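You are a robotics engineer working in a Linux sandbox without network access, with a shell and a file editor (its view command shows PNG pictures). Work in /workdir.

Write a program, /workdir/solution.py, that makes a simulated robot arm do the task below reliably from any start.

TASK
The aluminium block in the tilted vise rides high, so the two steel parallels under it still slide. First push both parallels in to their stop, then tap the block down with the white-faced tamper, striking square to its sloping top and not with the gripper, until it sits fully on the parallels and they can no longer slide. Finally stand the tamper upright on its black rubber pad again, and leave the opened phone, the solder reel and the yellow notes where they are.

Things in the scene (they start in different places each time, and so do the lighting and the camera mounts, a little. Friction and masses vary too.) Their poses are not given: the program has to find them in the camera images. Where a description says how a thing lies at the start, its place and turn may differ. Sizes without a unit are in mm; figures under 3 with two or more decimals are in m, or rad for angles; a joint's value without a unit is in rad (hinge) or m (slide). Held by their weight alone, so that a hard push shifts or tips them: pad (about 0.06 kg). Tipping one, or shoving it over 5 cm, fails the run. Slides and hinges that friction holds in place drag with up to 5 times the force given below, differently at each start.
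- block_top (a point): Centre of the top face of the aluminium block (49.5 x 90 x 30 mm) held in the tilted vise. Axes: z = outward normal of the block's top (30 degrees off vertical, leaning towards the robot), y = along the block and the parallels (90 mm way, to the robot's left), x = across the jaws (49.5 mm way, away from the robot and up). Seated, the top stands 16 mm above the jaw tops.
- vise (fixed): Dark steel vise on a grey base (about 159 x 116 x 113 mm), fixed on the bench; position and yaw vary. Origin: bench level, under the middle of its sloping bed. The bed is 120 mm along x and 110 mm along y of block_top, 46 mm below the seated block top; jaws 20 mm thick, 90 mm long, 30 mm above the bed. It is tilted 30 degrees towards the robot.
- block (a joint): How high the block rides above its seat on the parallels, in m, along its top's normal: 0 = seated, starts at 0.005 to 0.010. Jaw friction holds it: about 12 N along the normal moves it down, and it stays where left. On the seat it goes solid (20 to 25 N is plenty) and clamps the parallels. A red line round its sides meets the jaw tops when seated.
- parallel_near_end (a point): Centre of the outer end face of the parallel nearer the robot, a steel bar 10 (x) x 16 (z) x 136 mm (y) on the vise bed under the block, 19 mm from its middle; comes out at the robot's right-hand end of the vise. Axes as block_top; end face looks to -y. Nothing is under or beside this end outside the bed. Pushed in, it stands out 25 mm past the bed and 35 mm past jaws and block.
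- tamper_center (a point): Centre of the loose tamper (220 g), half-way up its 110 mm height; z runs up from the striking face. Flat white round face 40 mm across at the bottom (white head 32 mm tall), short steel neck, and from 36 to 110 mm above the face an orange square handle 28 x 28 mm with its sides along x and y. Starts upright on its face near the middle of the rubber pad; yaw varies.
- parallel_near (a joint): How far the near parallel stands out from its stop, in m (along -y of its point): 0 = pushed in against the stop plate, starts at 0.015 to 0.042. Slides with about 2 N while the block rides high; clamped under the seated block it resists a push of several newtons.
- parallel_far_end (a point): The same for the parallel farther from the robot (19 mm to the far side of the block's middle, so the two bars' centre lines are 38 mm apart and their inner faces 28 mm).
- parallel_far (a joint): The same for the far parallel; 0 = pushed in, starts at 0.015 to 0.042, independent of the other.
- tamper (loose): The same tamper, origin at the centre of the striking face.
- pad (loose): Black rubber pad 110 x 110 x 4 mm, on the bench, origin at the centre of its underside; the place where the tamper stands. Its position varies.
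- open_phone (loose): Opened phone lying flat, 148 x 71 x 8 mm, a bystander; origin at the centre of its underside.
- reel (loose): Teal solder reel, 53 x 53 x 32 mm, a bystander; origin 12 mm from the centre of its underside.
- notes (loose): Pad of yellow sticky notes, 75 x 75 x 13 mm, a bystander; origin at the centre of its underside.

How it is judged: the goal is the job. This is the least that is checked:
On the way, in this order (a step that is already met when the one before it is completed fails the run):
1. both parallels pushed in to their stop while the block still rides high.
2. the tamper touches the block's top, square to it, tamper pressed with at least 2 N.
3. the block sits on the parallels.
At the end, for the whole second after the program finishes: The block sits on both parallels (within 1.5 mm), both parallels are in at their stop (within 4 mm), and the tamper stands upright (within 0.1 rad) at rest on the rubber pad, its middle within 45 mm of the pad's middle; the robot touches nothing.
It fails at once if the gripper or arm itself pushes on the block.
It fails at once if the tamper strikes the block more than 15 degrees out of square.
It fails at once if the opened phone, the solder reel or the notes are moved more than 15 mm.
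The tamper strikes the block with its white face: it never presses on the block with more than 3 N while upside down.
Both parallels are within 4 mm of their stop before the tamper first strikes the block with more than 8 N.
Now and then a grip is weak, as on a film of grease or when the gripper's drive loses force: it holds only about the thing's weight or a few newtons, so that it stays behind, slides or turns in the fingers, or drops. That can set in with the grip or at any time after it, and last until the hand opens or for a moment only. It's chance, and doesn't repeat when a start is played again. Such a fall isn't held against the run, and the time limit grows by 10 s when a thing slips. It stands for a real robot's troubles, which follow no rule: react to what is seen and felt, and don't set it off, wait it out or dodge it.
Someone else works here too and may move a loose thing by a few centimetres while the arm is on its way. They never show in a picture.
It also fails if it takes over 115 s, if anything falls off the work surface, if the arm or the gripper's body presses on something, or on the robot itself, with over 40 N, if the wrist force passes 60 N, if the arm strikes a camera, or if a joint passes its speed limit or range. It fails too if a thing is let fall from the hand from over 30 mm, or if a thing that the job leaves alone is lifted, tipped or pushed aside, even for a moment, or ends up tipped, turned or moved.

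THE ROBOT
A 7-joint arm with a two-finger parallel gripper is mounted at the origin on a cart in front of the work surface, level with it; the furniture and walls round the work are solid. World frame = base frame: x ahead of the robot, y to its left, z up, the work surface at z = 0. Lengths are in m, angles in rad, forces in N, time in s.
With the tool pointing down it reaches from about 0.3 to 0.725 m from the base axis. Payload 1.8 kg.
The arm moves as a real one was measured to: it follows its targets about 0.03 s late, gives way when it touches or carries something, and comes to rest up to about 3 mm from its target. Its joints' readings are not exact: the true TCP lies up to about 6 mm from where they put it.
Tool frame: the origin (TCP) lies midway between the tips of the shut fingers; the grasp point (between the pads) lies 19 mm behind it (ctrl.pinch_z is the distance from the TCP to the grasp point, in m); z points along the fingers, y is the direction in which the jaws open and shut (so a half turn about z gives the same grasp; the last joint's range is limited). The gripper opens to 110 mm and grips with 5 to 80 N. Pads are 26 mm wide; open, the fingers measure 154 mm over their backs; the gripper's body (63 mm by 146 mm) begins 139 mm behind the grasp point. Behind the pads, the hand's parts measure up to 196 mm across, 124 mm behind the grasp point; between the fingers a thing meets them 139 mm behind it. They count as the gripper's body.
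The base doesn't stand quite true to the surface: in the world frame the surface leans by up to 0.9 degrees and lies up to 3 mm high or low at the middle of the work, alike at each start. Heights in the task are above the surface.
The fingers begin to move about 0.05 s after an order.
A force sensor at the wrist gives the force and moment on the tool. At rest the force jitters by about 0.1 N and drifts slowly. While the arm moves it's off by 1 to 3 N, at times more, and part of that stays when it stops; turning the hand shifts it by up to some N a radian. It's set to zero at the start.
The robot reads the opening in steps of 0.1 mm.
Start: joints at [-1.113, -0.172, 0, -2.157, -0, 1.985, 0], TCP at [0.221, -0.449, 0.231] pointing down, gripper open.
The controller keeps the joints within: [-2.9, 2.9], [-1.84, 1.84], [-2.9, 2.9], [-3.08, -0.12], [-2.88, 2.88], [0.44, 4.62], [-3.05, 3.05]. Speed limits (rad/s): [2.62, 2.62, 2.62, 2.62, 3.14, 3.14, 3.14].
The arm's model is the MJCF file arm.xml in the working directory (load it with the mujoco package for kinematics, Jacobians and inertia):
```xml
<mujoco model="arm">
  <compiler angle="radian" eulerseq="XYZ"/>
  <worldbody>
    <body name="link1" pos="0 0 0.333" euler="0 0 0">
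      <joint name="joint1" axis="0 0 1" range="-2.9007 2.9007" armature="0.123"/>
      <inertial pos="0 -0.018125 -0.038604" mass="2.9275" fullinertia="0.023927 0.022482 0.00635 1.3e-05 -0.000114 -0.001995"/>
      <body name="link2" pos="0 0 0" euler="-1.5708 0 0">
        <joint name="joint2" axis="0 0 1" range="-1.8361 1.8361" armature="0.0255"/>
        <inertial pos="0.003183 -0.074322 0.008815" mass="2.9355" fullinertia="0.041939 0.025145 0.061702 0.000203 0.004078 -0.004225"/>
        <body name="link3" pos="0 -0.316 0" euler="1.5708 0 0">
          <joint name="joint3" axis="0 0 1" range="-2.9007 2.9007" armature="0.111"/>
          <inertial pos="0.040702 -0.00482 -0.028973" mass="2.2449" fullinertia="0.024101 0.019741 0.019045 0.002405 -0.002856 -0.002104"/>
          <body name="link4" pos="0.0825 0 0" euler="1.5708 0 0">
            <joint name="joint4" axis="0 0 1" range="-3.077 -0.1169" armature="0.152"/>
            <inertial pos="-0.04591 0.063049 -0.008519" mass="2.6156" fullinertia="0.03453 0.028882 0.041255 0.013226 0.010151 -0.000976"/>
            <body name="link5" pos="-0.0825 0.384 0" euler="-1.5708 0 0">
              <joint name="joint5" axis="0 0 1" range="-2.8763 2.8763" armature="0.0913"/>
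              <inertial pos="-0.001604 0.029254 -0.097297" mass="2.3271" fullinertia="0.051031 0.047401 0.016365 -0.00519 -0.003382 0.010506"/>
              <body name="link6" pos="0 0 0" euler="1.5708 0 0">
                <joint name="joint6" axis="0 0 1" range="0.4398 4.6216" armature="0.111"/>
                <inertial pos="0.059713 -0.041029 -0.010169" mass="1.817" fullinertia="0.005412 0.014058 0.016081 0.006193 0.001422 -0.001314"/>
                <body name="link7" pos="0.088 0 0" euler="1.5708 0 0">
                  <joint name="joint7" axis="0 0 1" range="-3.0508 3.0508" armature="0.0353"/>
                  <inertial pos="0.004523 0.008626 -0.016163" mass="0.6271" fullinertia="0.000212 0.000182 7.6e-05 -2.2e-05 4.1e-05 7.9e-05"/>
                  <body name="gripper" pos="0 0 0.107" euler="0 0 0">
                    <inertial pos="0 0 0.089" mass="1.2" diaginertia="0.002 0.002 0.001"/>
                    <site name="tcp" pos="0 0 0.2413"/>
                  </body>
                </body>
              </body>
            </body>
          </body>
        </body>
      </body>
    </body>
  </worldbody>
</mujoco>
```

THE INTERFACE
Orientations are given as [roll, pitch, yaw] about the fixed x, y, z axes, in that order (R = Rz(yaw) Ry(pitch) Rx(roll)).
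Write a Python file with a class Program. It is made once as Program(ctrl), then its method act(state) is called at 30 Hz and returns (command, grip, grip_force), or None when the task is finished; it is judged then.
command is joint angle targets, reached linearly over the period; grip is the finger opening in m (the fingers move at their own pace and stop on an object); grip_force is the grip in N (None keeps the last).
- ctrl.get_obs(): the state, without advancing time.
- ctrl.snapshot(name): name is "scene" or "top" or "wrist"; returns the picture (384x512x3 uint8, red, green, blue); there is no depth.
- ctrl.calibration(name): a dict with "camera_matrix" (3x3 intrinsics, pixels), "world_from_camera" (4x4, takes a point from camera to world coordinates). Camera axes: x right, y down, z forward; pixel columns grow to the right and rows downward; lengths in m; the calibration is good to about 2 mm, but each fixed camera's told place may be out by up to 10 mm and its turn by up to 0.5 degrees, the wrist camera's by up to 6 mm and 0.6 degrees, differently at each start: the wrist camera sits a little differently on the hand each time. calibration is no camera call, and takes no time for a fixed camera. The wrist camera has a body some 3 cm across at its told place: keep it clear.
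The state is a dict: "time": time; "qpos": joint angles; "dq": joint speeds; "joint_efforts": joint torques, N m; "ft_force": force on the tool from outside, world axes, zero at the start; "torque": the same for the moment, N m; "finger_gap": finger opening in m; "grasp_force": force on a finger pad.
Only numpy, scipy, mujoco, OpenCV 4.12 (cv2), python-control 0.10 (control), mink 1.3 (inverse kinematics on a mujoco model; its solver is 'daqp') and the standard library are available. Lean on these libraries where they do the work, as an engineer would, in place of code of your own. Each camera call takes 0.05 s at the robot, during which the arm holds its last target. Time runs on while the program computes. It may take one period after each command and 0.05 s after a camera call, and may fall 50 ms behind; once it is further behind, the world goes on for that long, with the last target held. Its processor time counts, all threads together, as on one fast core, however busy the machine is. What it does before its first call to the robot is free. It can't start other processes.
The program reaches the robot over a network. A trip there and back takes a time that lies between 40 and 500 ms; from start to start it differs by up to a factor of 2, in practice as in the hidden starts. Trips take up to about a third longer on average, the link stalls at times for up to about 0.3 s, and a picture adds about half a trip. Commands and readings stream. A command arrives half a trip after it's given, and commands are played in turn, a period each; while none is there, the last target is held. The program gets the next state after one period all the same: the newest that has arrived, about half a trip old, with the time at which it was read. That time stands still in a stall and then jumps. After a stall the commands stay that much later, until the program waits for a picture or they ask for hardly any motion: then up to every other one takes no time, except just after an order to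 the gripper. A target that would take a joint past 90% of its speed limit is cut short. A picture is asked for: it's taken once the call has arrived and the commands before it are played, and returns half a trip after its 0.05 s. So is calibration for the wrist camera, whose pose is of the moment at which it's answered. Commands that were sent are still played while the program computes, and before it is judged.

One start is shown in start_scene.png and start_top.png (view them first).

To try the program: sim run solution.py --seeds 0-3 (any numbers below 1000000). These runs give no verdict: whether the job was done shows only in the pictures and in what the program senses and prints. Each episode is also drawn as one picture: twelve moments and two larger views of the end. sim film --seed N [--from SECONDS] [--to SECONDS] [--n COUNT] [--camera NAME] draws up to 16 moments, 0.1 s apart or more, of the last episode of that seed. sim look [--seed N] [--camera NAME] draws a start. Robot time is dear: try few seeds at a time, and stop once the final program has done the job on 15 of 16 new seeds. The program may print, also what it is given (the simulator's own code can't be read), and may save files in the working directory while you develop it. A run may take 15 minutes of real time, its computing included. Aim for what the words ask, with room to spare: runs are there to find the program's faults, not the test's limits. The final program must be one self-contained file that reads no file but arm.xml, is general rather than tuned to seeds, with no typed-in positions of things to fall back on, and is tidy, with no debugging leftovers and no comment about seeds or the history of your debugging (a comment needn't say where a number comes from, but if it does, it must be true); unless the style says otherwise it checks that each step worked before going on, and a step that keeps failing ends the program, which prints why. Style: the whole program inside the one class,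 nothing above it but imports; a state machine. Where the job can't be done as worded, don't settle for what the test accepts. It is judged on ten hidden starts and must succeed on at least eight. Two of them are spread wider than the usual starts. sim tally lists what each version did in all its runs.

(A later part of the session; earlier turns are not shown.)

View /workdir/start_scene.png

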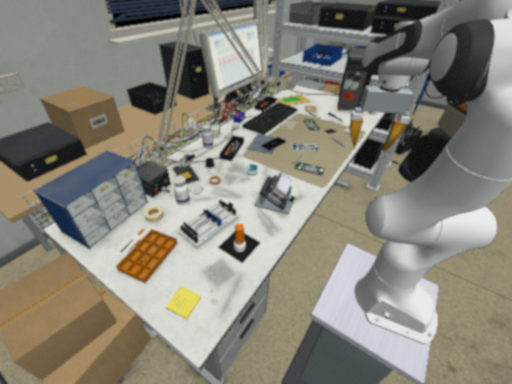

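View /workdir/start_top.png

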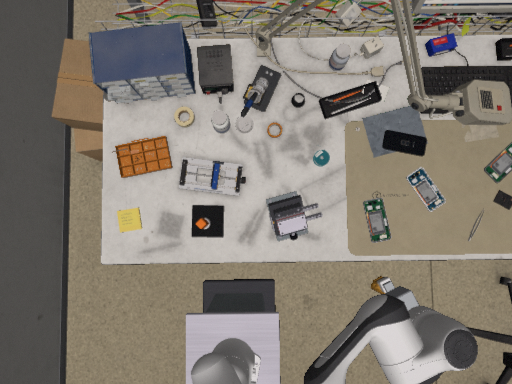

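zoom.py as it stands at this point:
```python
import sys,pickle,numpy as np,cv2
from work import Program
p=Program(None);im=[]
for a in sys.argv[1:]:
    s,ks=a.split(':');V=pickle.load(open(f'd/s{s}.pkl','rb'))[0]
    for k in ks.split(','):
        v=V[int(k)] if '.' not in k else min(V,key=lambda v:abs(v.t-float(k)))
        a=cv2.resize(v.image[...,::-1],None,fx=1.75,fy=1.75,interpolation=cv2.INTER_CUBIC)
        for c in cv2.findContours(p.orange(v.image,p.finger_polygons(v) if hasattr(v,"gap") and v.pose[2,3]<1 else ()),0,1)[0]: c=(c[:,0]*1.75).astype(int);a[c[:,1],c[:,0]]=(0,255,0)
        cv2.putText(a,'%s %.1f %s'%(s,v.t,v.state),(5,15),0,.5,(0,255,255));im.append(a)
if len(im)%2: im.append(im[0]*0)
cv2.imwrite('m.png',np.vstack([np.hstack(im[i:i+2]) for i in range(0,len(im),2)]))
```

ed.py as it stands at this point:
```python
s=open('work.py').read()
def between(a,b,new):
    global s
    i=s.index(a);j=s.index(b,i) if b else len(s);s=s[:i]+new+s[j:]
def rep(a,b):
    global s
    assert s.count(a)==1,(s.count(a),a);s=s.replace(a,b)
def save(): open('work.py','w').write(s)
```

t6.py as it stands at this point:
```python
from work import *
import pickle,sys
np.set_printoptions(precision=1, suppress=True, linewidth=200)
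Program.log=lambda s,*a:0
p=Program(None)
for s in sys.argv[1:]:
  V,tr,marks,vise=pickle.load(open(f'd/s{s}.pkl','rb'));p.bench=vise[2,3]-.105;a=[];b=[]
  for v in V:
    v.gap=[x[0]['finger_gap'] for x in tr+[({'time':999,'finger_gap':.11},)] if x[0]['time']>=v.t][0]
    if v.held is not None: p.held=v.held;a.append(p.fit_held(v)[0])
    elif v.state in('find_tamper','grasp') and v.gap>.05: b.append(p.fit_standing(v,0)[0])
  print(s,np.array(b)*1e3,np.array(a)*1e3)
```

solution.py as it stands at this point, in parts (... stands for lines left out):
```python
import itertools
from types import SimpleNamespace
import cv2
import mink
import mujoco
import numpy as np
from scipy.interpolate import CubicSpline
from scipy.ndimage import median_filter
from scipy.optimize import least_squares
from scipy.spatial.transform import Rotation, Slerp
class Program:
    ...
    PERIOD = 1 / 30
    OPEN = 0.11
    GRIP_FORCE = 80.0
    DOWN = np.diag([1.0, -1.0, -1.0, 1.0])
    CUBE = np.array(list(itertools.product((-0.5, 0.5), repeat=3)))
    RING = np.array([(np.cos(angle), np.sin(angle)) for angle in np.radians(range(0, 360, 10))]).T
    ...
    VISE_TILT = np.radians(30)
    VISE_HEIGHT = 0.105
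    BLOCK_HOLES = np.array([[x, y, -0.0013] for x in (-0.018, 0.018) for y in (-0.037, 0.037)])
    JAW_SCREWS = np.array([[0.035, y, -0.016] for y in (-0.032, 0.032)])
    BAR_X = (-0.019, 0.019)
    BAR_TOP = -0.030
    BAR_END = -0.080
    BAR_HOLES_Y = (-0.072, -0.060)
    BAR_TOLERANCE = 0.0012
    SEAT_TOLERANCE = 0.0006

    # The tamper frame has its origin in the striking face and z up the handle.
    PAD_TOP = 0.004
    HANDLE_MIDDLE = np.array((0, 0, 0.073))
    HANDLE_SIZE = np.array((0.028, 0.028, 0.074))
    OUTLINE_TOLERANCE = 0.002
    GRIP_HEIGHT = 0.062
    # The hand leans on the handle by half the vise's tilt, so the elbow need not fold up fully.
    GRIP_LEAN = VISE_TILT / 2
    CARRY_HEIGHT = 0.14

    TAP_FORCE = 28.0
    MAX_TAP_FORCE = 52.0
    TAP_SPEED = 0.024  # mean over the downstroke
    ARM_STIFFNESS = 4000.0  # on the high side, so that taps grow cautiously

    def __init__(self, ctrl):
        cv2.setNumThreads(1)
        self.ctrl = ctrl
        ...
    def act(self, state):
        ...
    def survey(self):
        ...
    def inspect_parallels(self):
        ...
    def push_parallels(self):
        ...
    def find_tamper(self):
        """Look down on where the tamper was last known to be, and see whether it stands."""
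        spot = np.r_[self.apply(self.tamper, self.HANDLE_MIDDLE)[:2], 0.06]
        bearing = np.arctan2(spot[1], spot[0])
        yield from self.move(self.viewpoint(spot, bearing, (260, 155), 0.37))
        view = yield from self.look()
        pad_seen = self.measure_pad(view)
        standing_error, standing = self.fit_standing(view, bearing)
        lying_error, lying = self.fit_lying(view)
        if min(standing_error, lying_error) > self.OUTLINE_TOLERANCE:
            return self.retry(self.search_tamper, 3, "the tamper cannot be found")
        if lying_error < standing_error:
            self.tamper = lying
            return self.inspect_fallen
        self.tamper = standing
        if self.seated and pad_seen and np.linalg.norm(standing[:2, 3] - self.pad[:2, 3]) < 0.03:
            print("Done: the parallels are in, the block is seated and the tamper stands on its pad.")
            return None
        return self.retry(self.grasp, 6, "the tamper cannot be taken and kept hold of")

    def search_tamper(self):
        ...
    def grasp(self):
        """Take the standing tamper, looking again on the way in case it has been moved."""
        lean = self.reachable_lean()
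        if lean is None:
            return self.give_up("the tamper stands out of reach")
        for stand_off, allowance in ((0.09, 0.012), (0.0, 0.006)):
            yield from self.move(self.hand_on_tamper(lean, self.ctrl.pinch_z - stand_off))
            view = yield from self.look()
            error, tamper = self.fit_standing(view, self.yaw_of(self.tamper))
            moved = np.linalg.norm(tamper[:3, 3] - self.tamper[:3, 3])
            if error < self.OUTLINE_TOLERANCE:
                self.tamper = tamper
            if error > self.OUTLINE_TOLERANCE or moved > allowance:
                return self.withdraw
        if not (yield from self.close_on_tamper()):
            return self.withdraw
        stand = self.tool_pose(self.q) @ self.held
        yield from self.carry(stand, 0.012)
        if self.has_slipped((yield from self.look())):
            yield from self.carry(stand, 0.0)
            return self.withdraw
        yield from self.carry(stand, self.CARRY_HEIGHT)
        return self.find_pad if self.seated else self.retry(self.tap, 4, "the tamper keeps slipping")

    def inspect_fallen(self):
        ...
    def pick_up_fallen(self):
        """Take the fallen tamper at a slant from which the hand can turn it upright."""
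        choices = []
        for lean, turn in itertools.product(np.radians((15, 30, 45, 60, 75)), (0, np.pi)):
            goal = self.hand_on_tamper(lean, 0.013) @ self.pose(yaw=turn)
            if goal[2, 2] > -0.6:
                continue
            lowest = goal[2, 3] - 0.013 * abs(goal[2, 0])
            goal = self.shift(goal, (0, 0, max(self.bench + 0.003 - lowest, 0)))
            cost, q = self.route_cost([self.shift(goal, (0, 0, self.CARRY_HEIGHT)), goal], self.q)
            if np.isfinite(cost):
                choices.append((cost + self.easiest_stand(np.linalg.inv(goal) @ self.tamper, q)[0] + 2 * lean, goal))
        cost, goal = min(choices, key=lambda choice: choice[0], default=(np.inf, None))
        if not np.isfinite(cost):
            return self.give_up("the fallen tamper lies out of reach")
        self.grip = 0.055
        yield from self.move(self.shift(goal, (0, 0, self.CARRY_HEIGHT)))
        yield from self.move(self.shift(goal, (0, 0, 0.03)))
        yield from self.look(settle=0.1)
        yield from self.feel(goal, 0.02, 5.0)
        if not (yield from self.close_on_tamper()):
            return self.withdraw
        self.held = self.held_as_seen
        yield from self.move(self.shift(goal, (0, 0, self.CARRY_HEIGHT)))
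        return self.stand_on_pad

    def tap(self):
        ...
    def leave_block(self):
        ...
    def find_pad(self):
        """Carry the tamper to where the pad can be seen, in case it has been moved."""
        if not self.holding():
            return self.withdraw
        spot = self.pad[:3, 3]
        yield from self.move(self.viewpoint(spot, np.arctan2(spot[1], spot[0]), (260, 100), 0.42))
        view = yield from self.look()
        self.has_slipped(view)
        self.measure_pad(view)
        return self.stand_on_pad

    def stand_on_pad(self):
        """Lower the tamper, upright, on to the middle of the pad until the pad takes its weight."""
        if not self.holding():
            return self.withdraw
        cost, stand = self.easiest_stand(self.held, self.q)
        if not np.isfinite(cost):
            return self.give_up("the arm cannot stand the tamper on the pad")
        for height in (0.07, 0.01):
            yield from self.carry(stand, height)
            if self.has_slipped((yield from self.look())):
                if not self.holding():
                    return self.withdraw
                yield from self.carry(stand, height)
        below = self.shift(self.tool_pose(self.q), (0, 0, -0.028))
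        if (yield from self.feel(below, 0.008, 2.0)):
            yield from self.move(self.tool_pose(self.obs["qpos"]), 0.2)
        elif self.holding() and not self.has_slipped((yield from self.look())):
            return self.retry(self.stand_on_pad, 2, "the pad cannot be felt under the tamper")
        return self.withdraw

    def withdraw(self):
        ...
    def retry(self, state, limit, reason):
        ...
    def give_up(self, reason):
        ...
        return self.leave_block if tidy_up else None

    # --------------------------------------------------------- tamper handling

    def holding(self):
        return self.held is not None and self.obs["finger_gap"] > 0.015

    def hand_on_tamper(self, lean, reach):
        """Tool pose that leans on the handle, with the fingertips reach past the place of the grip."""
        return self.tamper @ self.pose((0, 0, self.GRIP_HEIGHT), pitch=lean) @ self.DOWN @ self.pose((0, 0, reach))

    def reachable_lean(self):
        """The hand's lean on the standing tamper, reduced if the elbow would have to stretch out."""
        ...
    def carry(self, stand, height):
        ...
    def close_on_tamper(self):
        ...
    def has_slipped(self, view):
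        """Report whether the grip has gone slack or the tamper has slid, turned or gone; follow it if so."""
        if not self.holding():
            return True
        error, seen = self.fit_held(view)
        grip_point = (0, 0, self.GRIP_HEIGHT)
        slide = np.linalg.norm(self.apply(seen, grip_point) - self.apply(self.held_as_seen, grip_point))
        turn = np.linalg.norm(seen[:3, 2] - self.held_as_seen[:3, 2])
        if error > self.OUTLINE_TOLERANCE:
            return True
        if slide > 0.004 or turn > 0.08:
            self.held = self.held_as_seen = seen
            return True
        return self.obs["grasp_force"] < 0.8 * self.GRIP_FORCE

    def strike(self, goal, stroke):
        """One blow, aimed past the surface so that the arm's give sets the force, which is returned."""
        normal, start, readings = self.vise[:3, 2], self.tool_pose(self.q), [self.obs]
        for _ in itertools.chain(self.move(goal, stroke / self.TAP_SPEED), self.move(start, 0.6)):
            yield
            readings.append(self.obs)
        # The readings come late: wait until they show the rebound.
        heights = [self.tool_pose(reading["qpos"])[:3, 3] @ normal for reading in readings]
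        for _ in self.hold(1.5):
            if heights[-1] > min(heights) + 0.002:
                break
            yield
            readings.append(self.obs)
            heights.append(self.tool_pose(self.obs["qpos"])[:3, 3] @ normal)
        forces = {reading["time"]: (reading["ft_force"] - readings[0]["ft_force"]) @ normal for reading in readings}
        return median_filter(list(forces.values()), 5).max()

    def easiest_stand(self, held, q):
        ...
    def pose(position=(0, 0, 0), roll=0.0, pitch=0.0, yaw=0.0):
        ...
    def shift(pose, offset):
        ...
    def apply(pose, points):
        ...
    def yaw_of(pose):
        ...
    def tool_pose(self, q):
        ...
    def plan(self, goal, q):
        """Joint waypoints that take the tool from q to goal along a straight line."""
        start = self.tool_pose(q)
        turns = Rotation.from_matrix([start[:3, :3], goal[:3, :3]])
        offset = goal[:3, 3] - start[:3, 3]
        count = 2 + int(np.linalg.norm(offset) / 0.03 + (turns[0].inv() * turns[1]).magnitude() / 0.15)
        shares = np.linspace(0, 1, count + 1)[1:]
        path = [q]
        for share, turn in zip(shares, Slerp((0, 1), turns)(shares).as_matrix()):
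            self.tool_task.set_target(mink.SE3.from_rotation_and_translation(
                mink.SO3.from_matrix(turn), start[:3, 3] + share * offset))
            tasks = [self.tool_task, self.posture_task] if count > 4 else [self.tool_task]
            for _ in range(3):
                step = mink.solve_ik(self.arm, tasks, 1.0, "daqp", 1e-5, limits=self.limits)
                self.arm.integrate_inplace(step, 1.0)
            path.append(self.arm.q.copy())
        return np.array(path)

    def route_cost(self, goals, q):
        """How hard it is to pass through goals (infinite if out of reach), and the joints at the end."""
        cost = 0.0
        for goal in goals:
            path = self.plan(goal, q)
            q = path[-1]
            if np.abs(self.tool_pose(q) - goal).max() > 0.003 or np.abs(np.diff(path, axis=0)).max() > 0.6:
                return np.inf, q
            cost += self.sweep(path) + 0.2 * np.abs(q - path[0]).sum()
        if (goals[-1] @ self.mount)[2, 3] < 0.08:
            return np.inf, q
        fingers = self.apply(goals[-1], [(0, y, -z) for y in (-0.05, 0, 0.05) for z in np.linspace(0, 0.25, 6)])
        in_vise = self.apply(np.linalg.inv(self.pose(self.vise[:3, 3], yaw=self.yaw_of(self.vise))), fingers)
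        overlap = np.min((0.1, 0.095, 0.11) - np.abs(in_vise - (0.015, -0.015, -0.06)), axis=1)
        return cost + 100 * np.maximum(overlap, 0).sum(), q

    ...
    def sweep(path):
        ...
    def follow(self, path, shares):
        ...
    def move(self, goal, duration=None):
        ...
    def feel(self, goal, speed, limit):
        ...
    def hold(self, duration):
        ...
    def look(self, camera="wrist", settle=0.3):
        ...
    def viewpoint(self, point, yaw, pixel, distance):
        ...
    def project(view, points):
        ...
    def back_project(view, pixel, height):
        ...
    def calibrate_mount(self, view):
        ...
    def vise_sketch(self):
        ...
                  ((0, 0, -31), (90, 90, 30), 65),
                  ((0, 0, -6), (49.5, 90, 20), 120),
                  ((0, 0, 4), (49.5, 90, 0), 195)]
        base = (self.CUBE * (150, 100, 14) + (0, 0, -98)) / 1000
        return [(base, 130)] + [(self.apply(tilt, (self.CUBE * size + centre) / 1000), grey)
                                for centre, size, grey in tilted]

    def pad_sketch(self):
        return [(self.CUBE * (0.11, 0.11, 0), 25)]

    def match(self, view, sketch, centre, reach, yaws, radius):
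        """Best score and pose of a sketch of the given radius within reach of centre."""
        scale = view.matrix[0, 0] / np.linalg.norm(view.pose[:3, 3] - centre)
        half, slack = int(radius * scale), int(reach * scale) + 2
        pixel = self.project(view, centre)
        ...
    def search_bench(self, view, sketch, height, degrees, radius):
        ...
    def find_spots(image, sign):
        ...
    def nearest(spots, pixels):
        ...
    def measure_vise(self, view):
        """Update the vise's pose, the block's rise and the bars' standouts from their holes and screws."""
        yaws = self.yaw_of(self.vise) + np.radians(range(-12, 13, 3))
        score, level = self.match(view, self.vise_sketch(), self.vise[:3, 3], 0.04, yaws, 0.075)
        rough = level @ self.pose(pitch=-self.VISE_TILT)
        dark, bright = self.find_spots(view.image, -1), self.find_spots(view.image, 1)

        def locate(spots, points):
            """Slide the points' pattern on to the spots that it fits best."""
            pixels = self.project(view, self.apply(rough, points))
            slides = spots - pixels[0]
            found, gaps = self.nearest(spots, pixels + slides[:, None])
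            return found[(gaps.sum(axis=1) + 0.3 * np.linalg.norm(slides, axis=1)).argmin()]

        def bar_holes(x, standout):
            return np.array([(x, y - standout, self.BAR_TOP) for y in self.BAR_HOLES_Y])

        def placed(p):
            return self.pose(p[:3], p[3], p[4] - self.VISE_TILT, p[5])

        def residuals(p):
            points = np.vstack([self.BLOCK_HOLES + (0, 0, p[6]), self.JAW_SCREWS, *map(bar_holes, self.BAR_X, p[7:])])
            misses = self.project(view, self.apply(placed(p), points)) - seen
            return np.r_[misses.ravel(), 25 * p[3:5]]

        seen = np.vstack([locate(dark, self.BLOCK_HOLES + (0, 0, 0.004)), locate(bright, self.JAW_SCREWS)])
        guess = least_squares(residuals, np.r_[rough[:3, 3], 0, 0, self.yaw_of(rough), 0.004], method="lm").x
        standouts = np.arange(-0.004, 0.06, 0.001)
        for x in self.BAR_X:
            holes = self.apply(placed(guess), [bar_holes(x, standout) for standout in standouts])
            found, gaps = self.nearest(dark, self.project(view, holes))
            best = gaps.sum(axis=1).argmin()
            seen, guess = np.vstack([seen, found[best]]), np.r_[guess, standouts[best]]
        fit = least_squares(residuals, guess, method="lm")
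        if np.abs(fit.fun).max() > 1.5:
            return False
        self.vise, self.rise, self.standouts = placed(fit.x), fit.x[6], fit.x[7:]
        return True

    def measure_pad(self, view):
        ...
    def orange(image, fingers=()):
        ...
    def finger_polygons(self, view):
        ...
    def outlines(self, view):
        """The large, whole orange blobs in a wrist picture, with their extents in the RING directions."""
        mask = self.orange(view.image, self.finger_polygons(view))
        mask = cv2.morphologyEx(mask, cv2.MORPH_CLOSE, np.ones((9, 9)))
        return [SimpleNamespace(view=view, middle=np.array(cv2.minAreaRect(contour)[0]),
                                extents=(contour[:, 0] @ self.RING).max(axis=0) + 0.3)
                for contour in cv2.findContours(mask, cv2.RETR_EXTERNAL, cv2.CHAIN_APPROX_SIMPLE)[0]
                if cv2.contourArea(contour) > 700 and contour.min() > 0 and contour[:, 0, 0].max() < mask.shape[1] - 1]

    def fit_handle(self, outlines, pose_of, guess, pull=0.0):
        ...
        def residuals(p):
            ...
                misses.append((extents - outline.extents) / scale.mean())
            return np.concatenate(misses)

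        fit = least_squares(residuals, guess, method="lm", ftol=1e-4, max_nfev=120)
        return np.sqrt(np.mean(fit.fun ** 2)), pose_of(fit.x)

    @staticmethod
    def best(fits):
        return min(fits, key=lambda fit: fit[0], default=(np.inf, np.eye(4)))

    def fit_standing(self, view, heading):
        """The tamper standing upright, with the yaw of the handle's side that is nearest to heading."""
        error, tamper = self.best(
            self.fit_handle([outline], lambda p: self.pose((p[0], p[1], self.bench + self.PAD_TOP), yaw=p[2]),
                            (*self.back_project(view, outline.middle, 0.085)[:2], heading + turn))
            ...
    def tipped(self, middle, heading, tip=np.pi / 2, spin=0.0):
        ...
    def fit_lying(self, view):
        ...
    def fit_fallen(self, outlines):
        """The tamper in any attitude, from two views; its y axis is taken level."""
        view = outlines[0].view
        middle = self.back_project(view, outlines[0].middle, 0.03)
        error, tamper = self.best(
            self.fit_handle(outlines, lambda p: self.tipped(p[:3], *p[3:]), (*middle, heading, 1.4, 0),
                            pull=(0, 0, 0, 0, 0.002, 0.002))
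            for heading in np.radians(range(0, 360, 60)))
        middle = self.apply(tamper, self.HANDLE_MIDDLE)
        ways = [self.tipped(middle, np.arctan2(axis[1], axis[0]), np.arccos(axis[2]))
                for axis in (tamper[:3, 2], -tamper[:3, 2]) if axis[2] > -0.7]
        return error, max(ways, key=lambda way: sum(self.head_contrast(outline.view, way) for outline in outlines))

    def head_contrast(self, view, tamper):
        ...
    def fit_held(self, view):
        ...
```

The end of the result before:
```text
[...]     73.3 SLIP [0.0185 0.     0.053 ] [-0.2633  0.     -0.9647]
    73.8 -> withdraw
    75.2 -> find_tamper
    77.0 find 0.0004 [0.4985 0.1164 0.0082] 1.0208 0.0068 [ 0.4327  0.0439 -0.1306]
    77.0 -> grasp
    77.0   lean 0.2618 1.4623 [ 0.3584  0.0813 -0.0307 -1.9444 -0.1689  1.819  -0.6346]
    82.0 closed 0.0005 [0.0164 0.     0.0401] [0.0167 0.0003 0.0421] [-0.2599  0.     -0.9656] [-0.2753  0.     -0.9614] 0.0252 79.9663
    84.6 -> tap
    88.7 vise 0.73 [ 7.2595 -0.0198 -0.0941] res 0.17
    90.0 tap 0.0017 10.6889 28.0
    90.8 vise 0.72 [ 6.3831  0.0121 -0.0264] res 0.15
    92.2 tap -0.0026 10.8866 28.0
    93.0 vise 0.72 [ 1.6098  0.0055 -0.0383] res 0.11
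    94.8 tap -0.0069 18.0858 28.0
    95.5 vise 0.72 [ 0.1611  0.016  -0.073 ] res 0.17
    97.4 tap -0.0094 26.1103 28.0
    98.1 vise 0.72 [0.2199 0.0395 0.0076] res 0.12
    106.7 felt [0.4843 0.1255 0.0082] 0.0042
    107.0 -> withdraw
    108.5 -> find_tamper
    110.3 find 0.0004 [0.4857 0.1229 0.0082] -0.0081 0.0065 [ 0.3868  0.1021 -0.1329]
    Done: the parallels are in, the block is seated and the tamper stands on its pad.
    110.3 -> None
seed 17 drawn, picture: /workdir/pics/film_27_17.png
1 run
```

```bash
cd /workdir; python zoom.py 17:41.9,51.0,57.2,59.0
```

View /workdir/m.png

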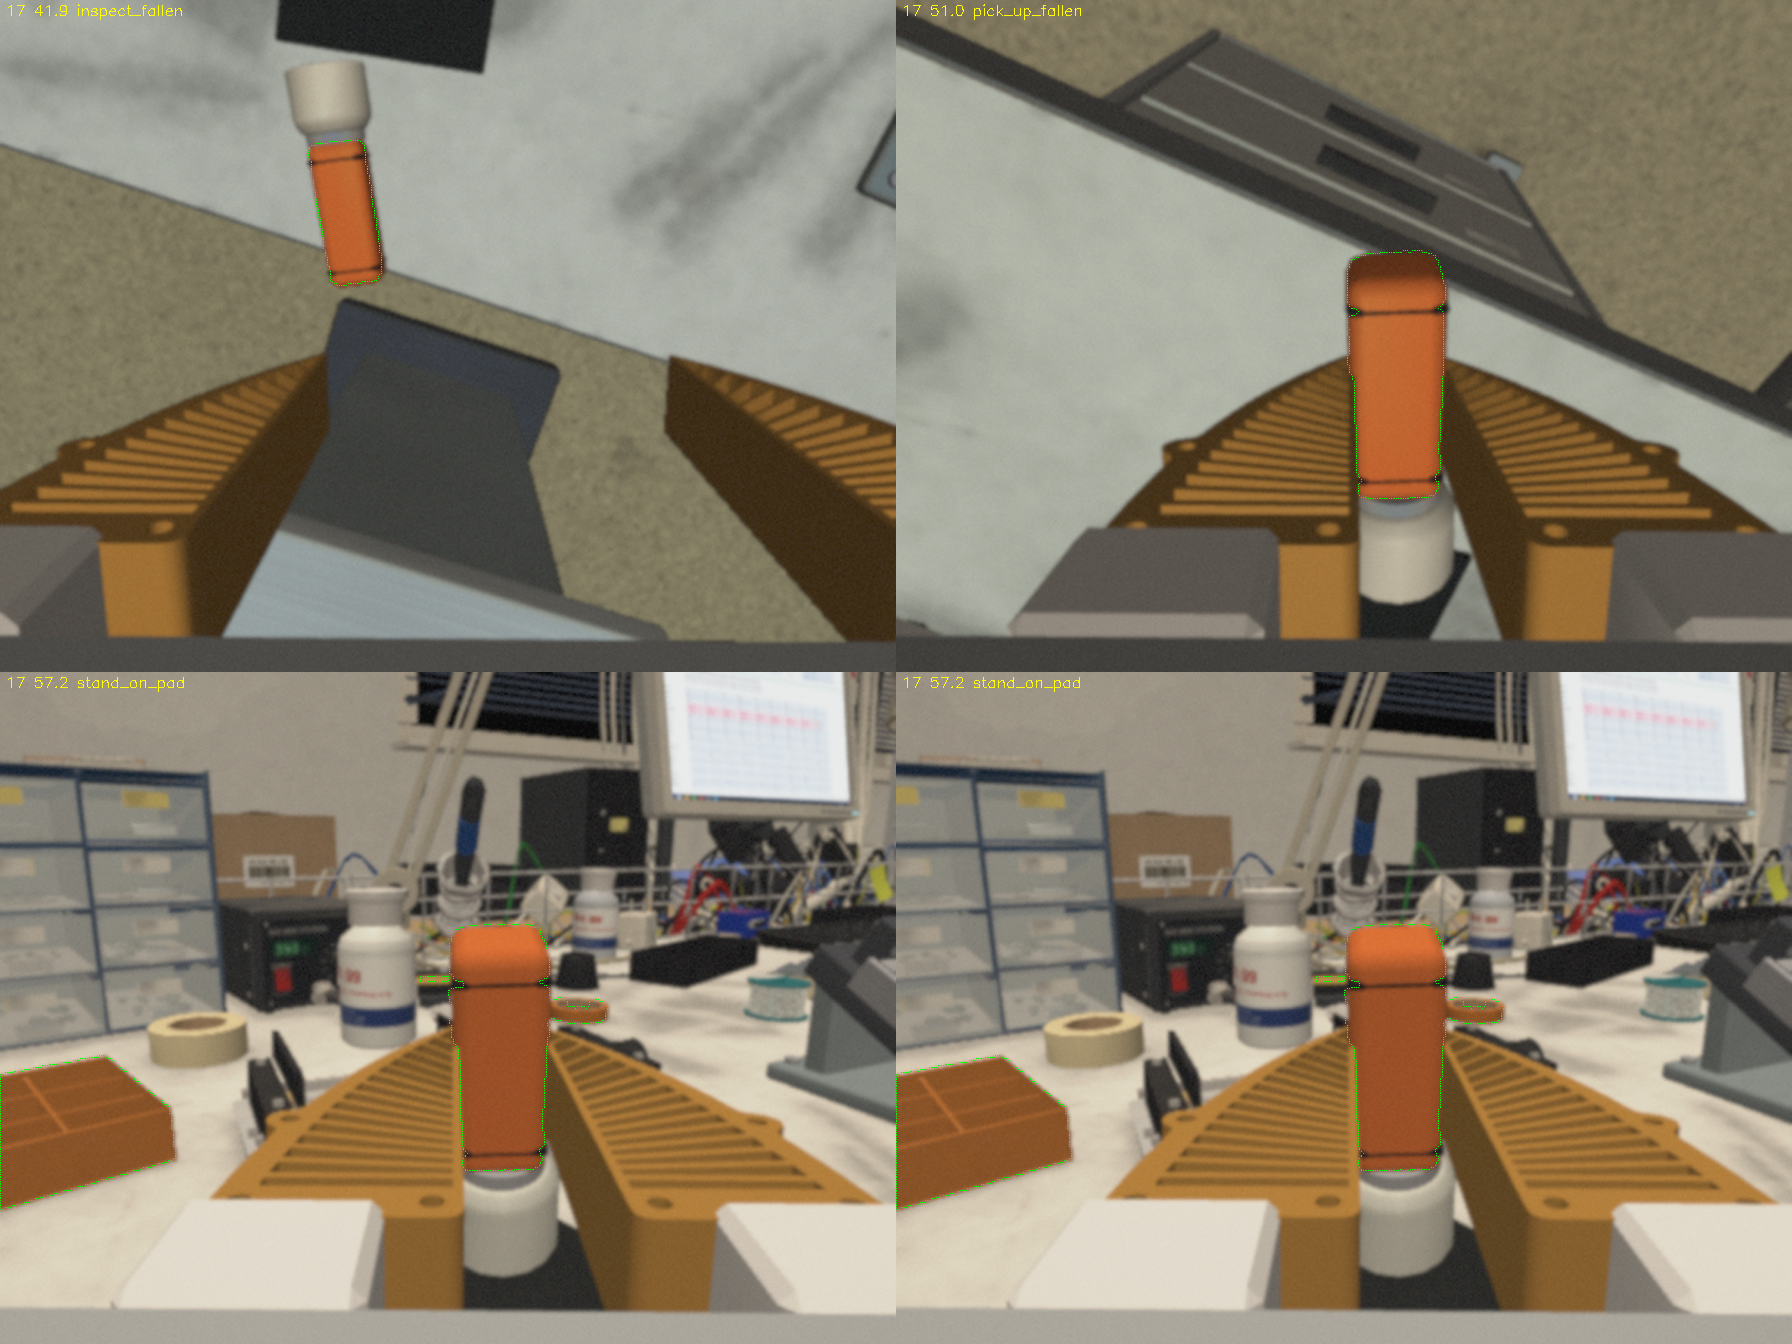

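```bash
cd /workdir; cat > edit7.py <<'E'
from ed import *
import ed
rep("        mask = cv2.morphologyEx(mask, cv2.MORPH_CLOSE, np.ones((9, 9)))\n","        mask = cv2.morphologyEx(mask, cv2.MORPH_CLOSE, np.ones((9, 9)))\n        mask = cv2.morphologyEx(mask, cv2.MORPH_OPEN, cv2.getStructuringElement(cv2.MORPH_ELLIPSE, (17, 17)))\n")
rep("        self.held = self.held_as_seen\n        yield from self.move(self.shift(goal","        yield from self.move(self.shift(goal")
rep('''        ways = [self.tipped(middle, np.arctan2(axis[1], axis[0]), np.arccos(axis[2]))''','''        propped = middle[2] > self.bench + 0.026
        ways = [self.tipped(middle, np.arctan2(axis[1], axis[0]), np.arccos(axis[2] if propped else -0.04))''')
rep("        yield from self.look(settle=0.1)\n","        yield from self.hold(0.6)\n")
rep("SEAT_TOLERANCE = 0.0006","SEAT_TOLERANCE = 0.0008");rep("MAX_TAP_FORCE = 52.0","MAX_TAP_FORCE = 50.0")
rep('''        return self.find_pad if self.seated else''','''        if self.grip_is_slack():
            return self.stand_on_pad
        return self.find_pad if self.seated else''')
rep('''        return self.obs["grasp_force"] < 0.8 * self.GRIP_FORCE''','''        return self.grip_is_slack()''')
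rep('''    def hand_on_tamper''','''    def grip_is_slack(self):
        return self.obs["grasp_force"] < 0.8 * self.GRIP_FORCE

    def hand_on_tamper''')
rep('''            print("Done: the parallels are in, the block is seated and the tamper stands on its pad.")''',
'''            print(f"Done: parallels {1000 * max(self.standouts):.1f} mm from their stop, "
                  f"block {1000 * self.rise:.1f} mm from its seat, "
                  f"tamper upright {1000 * off_centre:.0f} mm from the pad's middle.")''')
rep('''        if self.seated and pad_seen and np.linalg.norm(standing[:2, 3] - self.pad[:2, 3]) < 0.03:''','''        off_centre = np.linalg.norm(standing[:2, 3] - self.pad[:2, 3])
        if self.seated and pad_seen and off_centre < 0.03:''')
between('''        if not self.holding():
            return True
        error, seen''',"    def strike",'''        error, seen = self.fit_held(view)
        grip_point = (0, 0, self.GRIP_HEIGHT)
        slide = np.linalg.norm(self.apply(seen, grip_point) - self.apply(self.held_as_seen, grip_point))
        turn = np.linalg.norm(seen[:3, 2] - self.held_as_seen[:3, 2])
        self.log("held", error, slide, turn, self.obs["finger_gap"], self.obs["grasp_force"], self.obs["ft_force"])  #DBG
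        if not self.holding():
            trouble = "has left the hand"
        elif error > self.OUTLINE_TOLERANCE:
            trouble = "cannot be made out in the hand"
        elif slide > 0.004 or turn > 0.08:
            trouble = "has moved in the hand"
            self.held = self.held_as_seen = seen
        elif self.grip_is_slack():
            trouble = "is only weakly held"
        else:
            return False
        print(f"At {self.obs['time']:.0f} s the tamper {trouble}.")
        return True

''')
rep("    def pad_sketch(self):\n",'    def pad_sketch(self):\n        """The pad\'s top as one dark square."""\n')
rep("    def best(fits):\n",'    def best(fits):\n        """The fit with the least error; the error is infinite if there is none."""\n')
rep("        if (goals[-1] @ self.mount)[2, 3] < 0.08:","        # Keep the wrist camera above the bench's clutter, and prefer a hand that is clear of the vise.\n        if (goals[-1] @ self.mount)[2, 3] < 0.08:")
rep("            tasks = [self.tool_task, self","            # The elbow is only eased on long moves, so that it stays still near contact.\n            tasks = [self.tool_task, self")
rep('''"""Update the vise's pose, the block's rise and the bars' standouts from their holes and screws."""''','''"""Fit the vise's pose, the block's rise and the bars' standouts to the landmarks; report success."""''')
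save()
E
python edit7.py; grep -v '#DBG' work.py > solution.py; python t6.py 6 9 51 66 14 15 17; awk 'length>120' solution.py; grep -n "self.log\|DBG\|seed" solution.py
```

```text
6 [0.6 0.3 0.3 0.6 0.4 0.3 0.5] [0.9 1.1 1.2 1.2 1.2 1.2 1.2 1.2 1.2 1.1 1.1]
9 [0.5 0.4 0.4 0.5] [0.8 0.8 0.8 0.8 0.8 0.8 0.8 0.8 0.8 0.8]
51 [0.8 0.5 0.4 0.6] [0.5 0.5 0.5 0.5 0.6 0.6 0.6 0.6 0.6 0.6]
66 [0.4 0.6 0.4 0.8] [0.4 0.4 0.4 0.4 0.4 0.4 0.4 0.3 0.3 0.3 0.3]
14 [0.6 0.6 0.4 7.8 0.5] [0.8 0.9 0.8 0.9 0.9 0.8 0.8 7.7 1.1 1.1]
15 [0.5 0.6 0.3 0.6 0.6 0.3 5.9 0.6 0.5 0.4 0.5] [0.2 0.3 8.6 0.4 0.4 0.3 0.4 0.3 0.3 0.4 0.3 0.3 0.3 0.2]
17 [1.  0.8 0.9 1.  0.6 3.7 0.5 0.8 0.7 0.9 0.8 0.5 0.8] [0.4 inf 0.8 0.9 0.4 0.6 0.6 0.6 0.6 0.6 0.6 0.6 0.6 0.6 0.6]
        window = cv2.getRectSubPix(cv2.cvtColor(view.image, cv2.COLOR_RGB2GRAY), (2 * (half + slack) + 1,) * 2, tuple(pixel))
```

```bash
cd /workdir; python - <<'E'
from ed import *
rep("OUTLINE_TOLERANCE = 0.002","OUTLINE_TOLERANCE = 0.0025")
rep("        window = cv2.getRectSubPix(cv2.cvtColor(view.image, cv2.COLOR_RGB2GRAY), (2","        image = cv2.cvtColor(view.image, cv2.COLOR_RGB2GRAY)\n        window = cv2.getRectSubPix(image, (2")
save()
E
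grep -v '#DBG' work.py > solution.py; python -c "import solution; solution.Program(None)" && sim run solution.py --seeds 1000-1007
```

```text
seed 1000: ran (59.38 s, 0.2 s of it while the program computed)
  peaks (forces smoothed over 0.04 s; joint_speed as a share of its limit): {'wrist_N': 21.31, 'joint_speed': 0.37}
  printed:
    Done: parallels -0.1 mm from their stop, block 0.3 mm from its seat, tamper upright 1 mm from the pad's middle.
seed 1001: ran (59.73 s, 0.21 s of it while the program computed)
  peaks (forces smoothed over 0.04 s; joint_speed as a share of its limit): {'wrist_N': 21.17, 'joint_speed': 0.53}
  printed:
    Done: parallels 0.0 mm from their stop, block 0.0 mm from its seat, tamper upright 3 mm from the pad's middle.
seed 1002: ran (54.32 s, 0.33 s of it while the program computed)
  peaks (forces smoothed over 0.04 s; joint_speed as a share of its limit): {'wrist_N': 23.09, 'joint_speed': 0.44}
  printed:
    Done: parallels -0.1 mm from their stop, block 0.3 mm from its seat, tamper upright 4 mm from the pad's middle.
seed 1003: ran (58.43 s, 0.32 s of it while the program computed)
  peaks (forces smoothed over 0.04 s; joint_speed as a share of its limit): {'wrist_N': 24.96, 'joint_speed': 0.42}
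  printed:
    Done: parallels -0.0 mm from their stop, block -0.0 mm from its seat, tamper upright 2 mm from the pad's middle.
seed 1004: ran (56.18 s, 0.43 s of it while the program computed)
  peaks (forces smoothed over 0.04 s; joint_speed as a share of its limit): {'wrist_N': 23.43, 'joint_speed': 0.38}
  printed:
    Done: parallels 0.1 mm from their stop, block -0.1 mm from its seat, tamper upright 2 mm from the pad's middle.
seed 1005: ran (63.64 s, 0.75 s of it while the program computed)
  peaks (forces smoothed over 0.04 s; joint_speed as a share of its limit): {'wrist_N': 25.0, 'joint_speed': 0.39}
  printed:
    Done: parallels -0.2 mm from their stop, block -0.0 mm from its seat, tamper upright 1 mm from the pad's middle.
seed 1006: ran (79.55 s, 0.58 s of it while the program computed)
  peaks (forces smoothed over 0.04 s; joint_speed as a share of its limit): {'wrist_N': 24.03, 'joint_speed': 0.36}
  printed:
    At 32 s the tamper has moved in the hand.
    Done: parallels -0.0 mm from their stop, block -0.0 mm from its seat, tamper upright 2 mm from the pad's middle.
seed 1007: ran (59.57 s, 0.65 s of it while the program computed)
  peaks (forces smoothed over 0.04 s; joint_speed as a share of its limit): {'wrist_N': 23.92, 'joint_speed': 0.41}
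  printed:
    Done: parallels -0.1 mm from their stop, block -0.1 mm from its seat, tamper upright 2 mm from the pad's middle.
seed 1000 drawn, picture: /workdir/pics/film_35_1000.png
seed 1001 drawn, picture: /workdir/pics/film_35_1001.png
seed 1002 drawn, picture: /workdir/pics/film_35_1002.png
seed 1003 drawn, picture: /workdir/pics/film_35_1003.png
seed 1004 drawn, picture: /workdir/pics/film_35_1004.png
seed 1005 drawn, picture: /workdir/pics/film_35_1005.png
seed 1006 drawn, picture: /workdir/pics/film_35_1006.png
seed 1007 drawn, picture: /workdir/pics/film_35_1007.png
8 run
```

```bash
cd /workdir; sim run solution.py --seeds 1008-1015 | grep -v drawn; python -c "
import cv2,glob,numpy as np
im=[cv2.imread(sorted(glob.glob(f'pics/film_*_{s}.png'))[-1])[675:] for s in range(1000,1016)]
im=[np.hstack([cv2.resize(a[:,:600],(320,240),interpolation=cv2.INTER_AREA),cv2.resize(a[150:330,710:1110],(533,240))]) for a in im]
cv2.imwrite('m.png',np.vstack([np.hstack(im[i:i+2]) for i in range(0,16,2)]))"; sim tally
```

View /workdir/m.png

```text
seed 1008: ran (56.67 s, 0.68 s of it while the program computed)
  peaks (forces smoothed over 0.04 s; joint_speed as a share of its limit): {'wrist_N': 20.92, 'joint_speed': 0.37}
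  printed:
    Done: parallels -0.2 mm from their stop, block 0.1 mm from its seat, tamper upright 2 mm from the pad's middle.
seed 1009: ran (57.32 s, 0.64 s of it while the program computed)
  peaks (forces smoothed over 0.04 s; joint_speed as a share of its limit): {'wrist_N': 23.59, 'joint_speed': 0.39}
  printed:
    Done: parallels -0.2 mm from their stop, block 0.1 mm from its seat, tamper upright 2 mm from the pad's middle.
seed 1010: ran (58.56 s, 0.72 s of it while the program computed)
  peaks (forces smoothed over 0.04 s; joint_speed as a share of its limit): {'wrist_N': 24.79, 'joint_speed': 0.44}
  printed:
    Done: parallels -0.1 mm from their stop, block 0.2 mm from its seat, tamper upright 3 mm from the pad's middle.
seed 1011: ran (54.48 s, 0.64 s of it while the program computed)
  peaks (forces smoothed over 0.04 s; joint_speed as a share of its limit): {'wrist_N': 21.61, 'joint_speed': 0.41}
  printed:
    Done: parallels 0.1 mm from their stop, block 0.2 mm from its seat, tamper upright 3 mm from the pad's middle.
seed 1012: ran (58.39 s, 0.68 s of it while the program computed)
  peaks (forces smoothed over 0.04 s; joint_speed as a share of its limit): {'wrist_N': 25.51, 'joint_speed': 0.38}
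  printed:
    Done: parallels -0.2 mm from their stop, block -0.0 mm from its seat, tamper upright 0 mm from the pad's middle.
seed 1013: ran (53.99 s, 0.58 s of it while the program computed)
  peaks (forces smoothed over 0.04 s; joint_speed as a share of its limit): {'wrist_N': 20.54, 'joint_speed': 0.38}
  printed:
    Done: parallels -0.0 mm from their stop, block -0.1 mm from its seat, tamper upright 3 mm from the pad's middle.
seed 1014: ran (56.7 s, 0.64 s of it while the program computed)
  peaks (forces smoothed over 0.04 s; joint_speed as a share of its limit): {'wrist_N': 23.07, 'joint_speed': 0.38}
  printed:
    Done: parallels -0.4 mm from their stop, block -0.2 mm from its seat, tamper upright 2 mm from the pad's middle.
seed 1015: ran (71.19 s, 0.65 s of it while the program computed)
  peaks (forces smoothed over 0.04 s; joint_speed as a share of its limit): {'wrist_N': 23.55, 'joint_speed': 0.37}
  printed:
    At 29 s the tamper is only weakly held.
    Done: parallels -0.1 mm from their stop, block 0.1 mm from its seat, tamper upright 2 mm from the pad's middle.
8 run
versions 1-3: 4 runs
version 4, dev.py: 3 runs, on seeds 1-3; peak wrist force 27 N, highest fall 0 mm, largest shift of a thing to be left alone 0 mm
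version 5, dev.py: 1 runs, on seeds 1; peak wrist force 18 N, highest fall 109 mm, largest shift of a thing to be left alone 0 mm
version 6, dev.py: 1 runs, on seeds 1; peak wrist force 18 N, highest fall 0 mm, largest shift of a thing to be left alone 0 mm
version 7, dev.py: 1 runs, on seeds 1; peak wrist force 22 N, highest fall 99 mm, largest shift of a thing to be left alone 0 mm
version 8, dev.py: 8 runs, on seeds 4-11; peak wrist force 24 N, highest fall 0 mm, largest shift of a thing to be left alone 0 mm
version 9, dev.py: 4 runs, on seeds 51,54,66,88; peak wrist force 24 N, highest fall 0 mm, largest shift of a thing to be left alone 0 mm
version 10, dev.py: 1 runs, on seeds 12; peak wrist force 21 N, highest fall 0 mm, largest shift of a thing to be left alone 0 mm
version 11, dev.py: 1 runs, on seeds 13; peak wrist force 16 N, highest fall 481 mm, largest shift of a thing to be left alone 0 mm
version 12, dev.py: 1 runs, on seeds 14; peak wrist force 21 N, highest fall 124 mm, largest shift of a thing to be left alone 0 mm
version 13, dev.py: 1 runs, on seeds 15; peak wrist force 21 N, highest fall 61 mm, largest shift of a thing to be left alone 0 mm
version 14, dev.py: 1 runs, on seeds 17; peak wrist force 25 N, highest fall 91 mm, largest shift of a thing to be left alone 0 mm
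version 15, solution.py as it stands: 16 runs, on seeds 1000-1015; peak wrist force 26 N, highest fall 0 mm, largest shift of a thing to be left alone 0 mm
```

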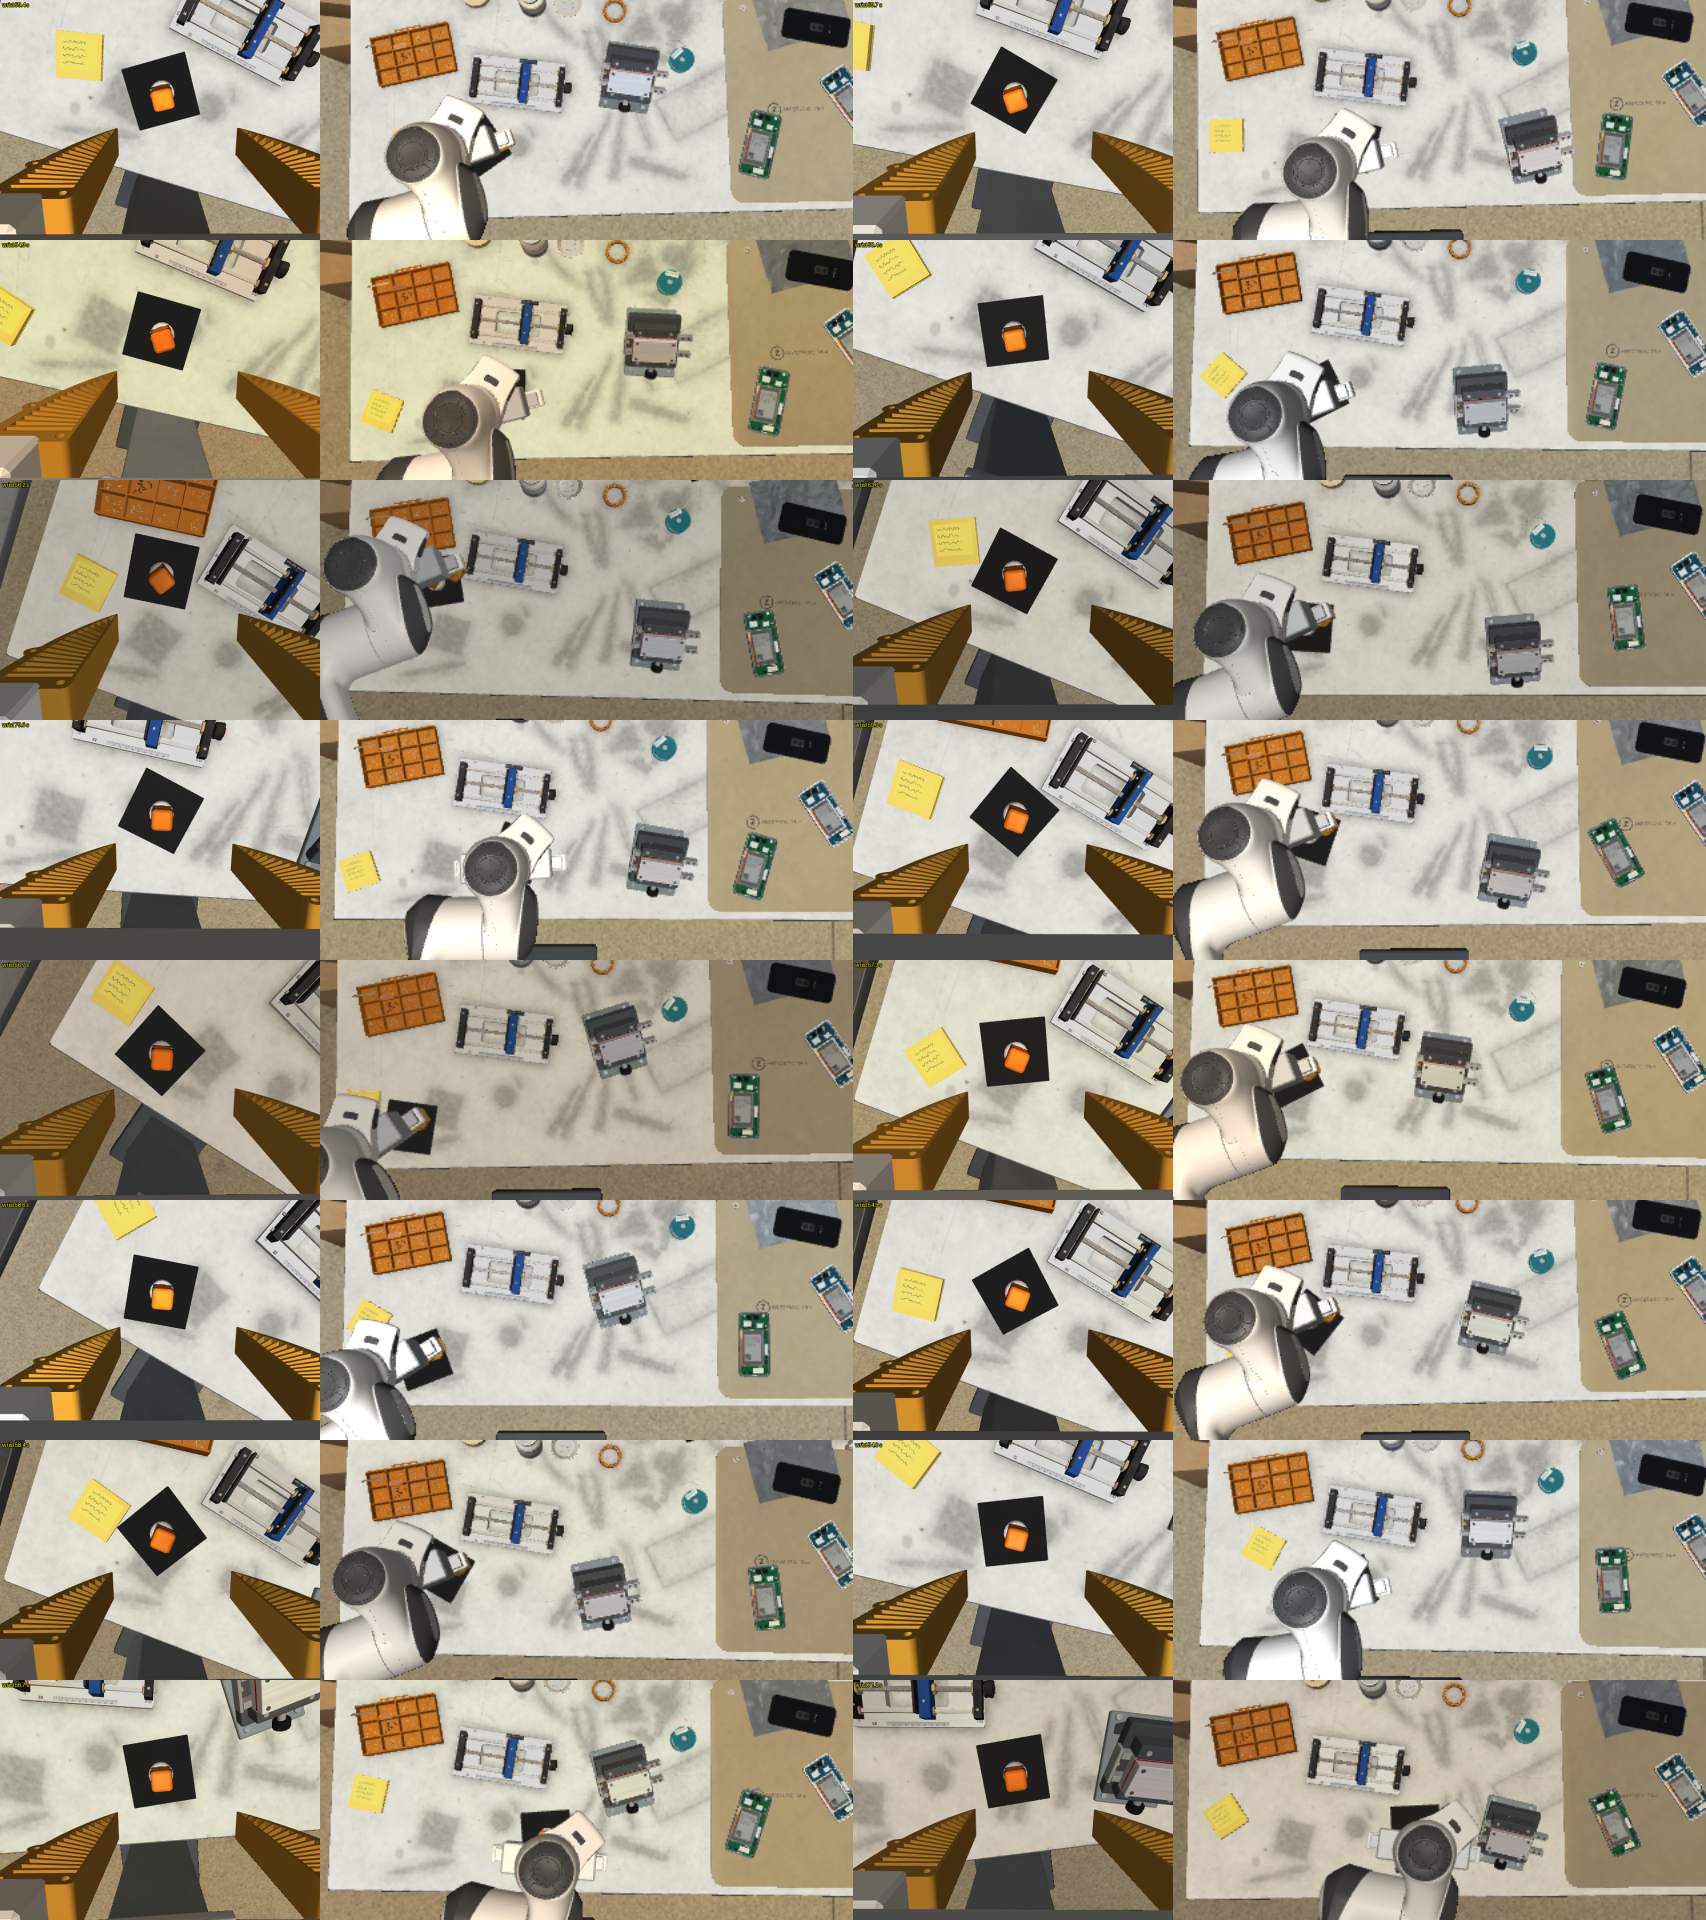

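```bash
cd /workdir; python - <<'E'
from solution import *
import pickle
for s in ('14','15','17'):
    V,tr,marks,vise=pickle.load(open(f'd/s{s}.pkl','rb'));p=Program(None);p.vise=vise;p.bench=vise[2,3]-.105
    W=[v for v in V if v.state=='inspect_fallen'];e,p.tamper=p.fit_fallen([p.outlines(v)[0] for v in W])
    p.pad=W[-1].pad;p.mount=np.linalg.inv(W[-1].tool)@W[-1].pose;p.obs,p.q,_=[x for x in tr if x[0]['time']>=W[-1].t][0]
    n=len(list(itertools.islice(p.pick_up_fallen(),100)));print(s,round(e,4),p.tamper[:3,2].round(2),n,p.failed)
E
sim tally | tail -1
```

```text
14 0.0007 [-0.39  0.92 -0.04] 100 False
15 0.001 [ 0.54 -0.84 -0.04] 100 False
17 0.0011 [-0.91 -0.42 -0.04] 100 False
version 15, solution.py as it stands: 16 runs, on seeds 1000-1015; peak wrist force 26 N, highest fall 0 mm, largest shift of a thing to be left alone 0 mm
```

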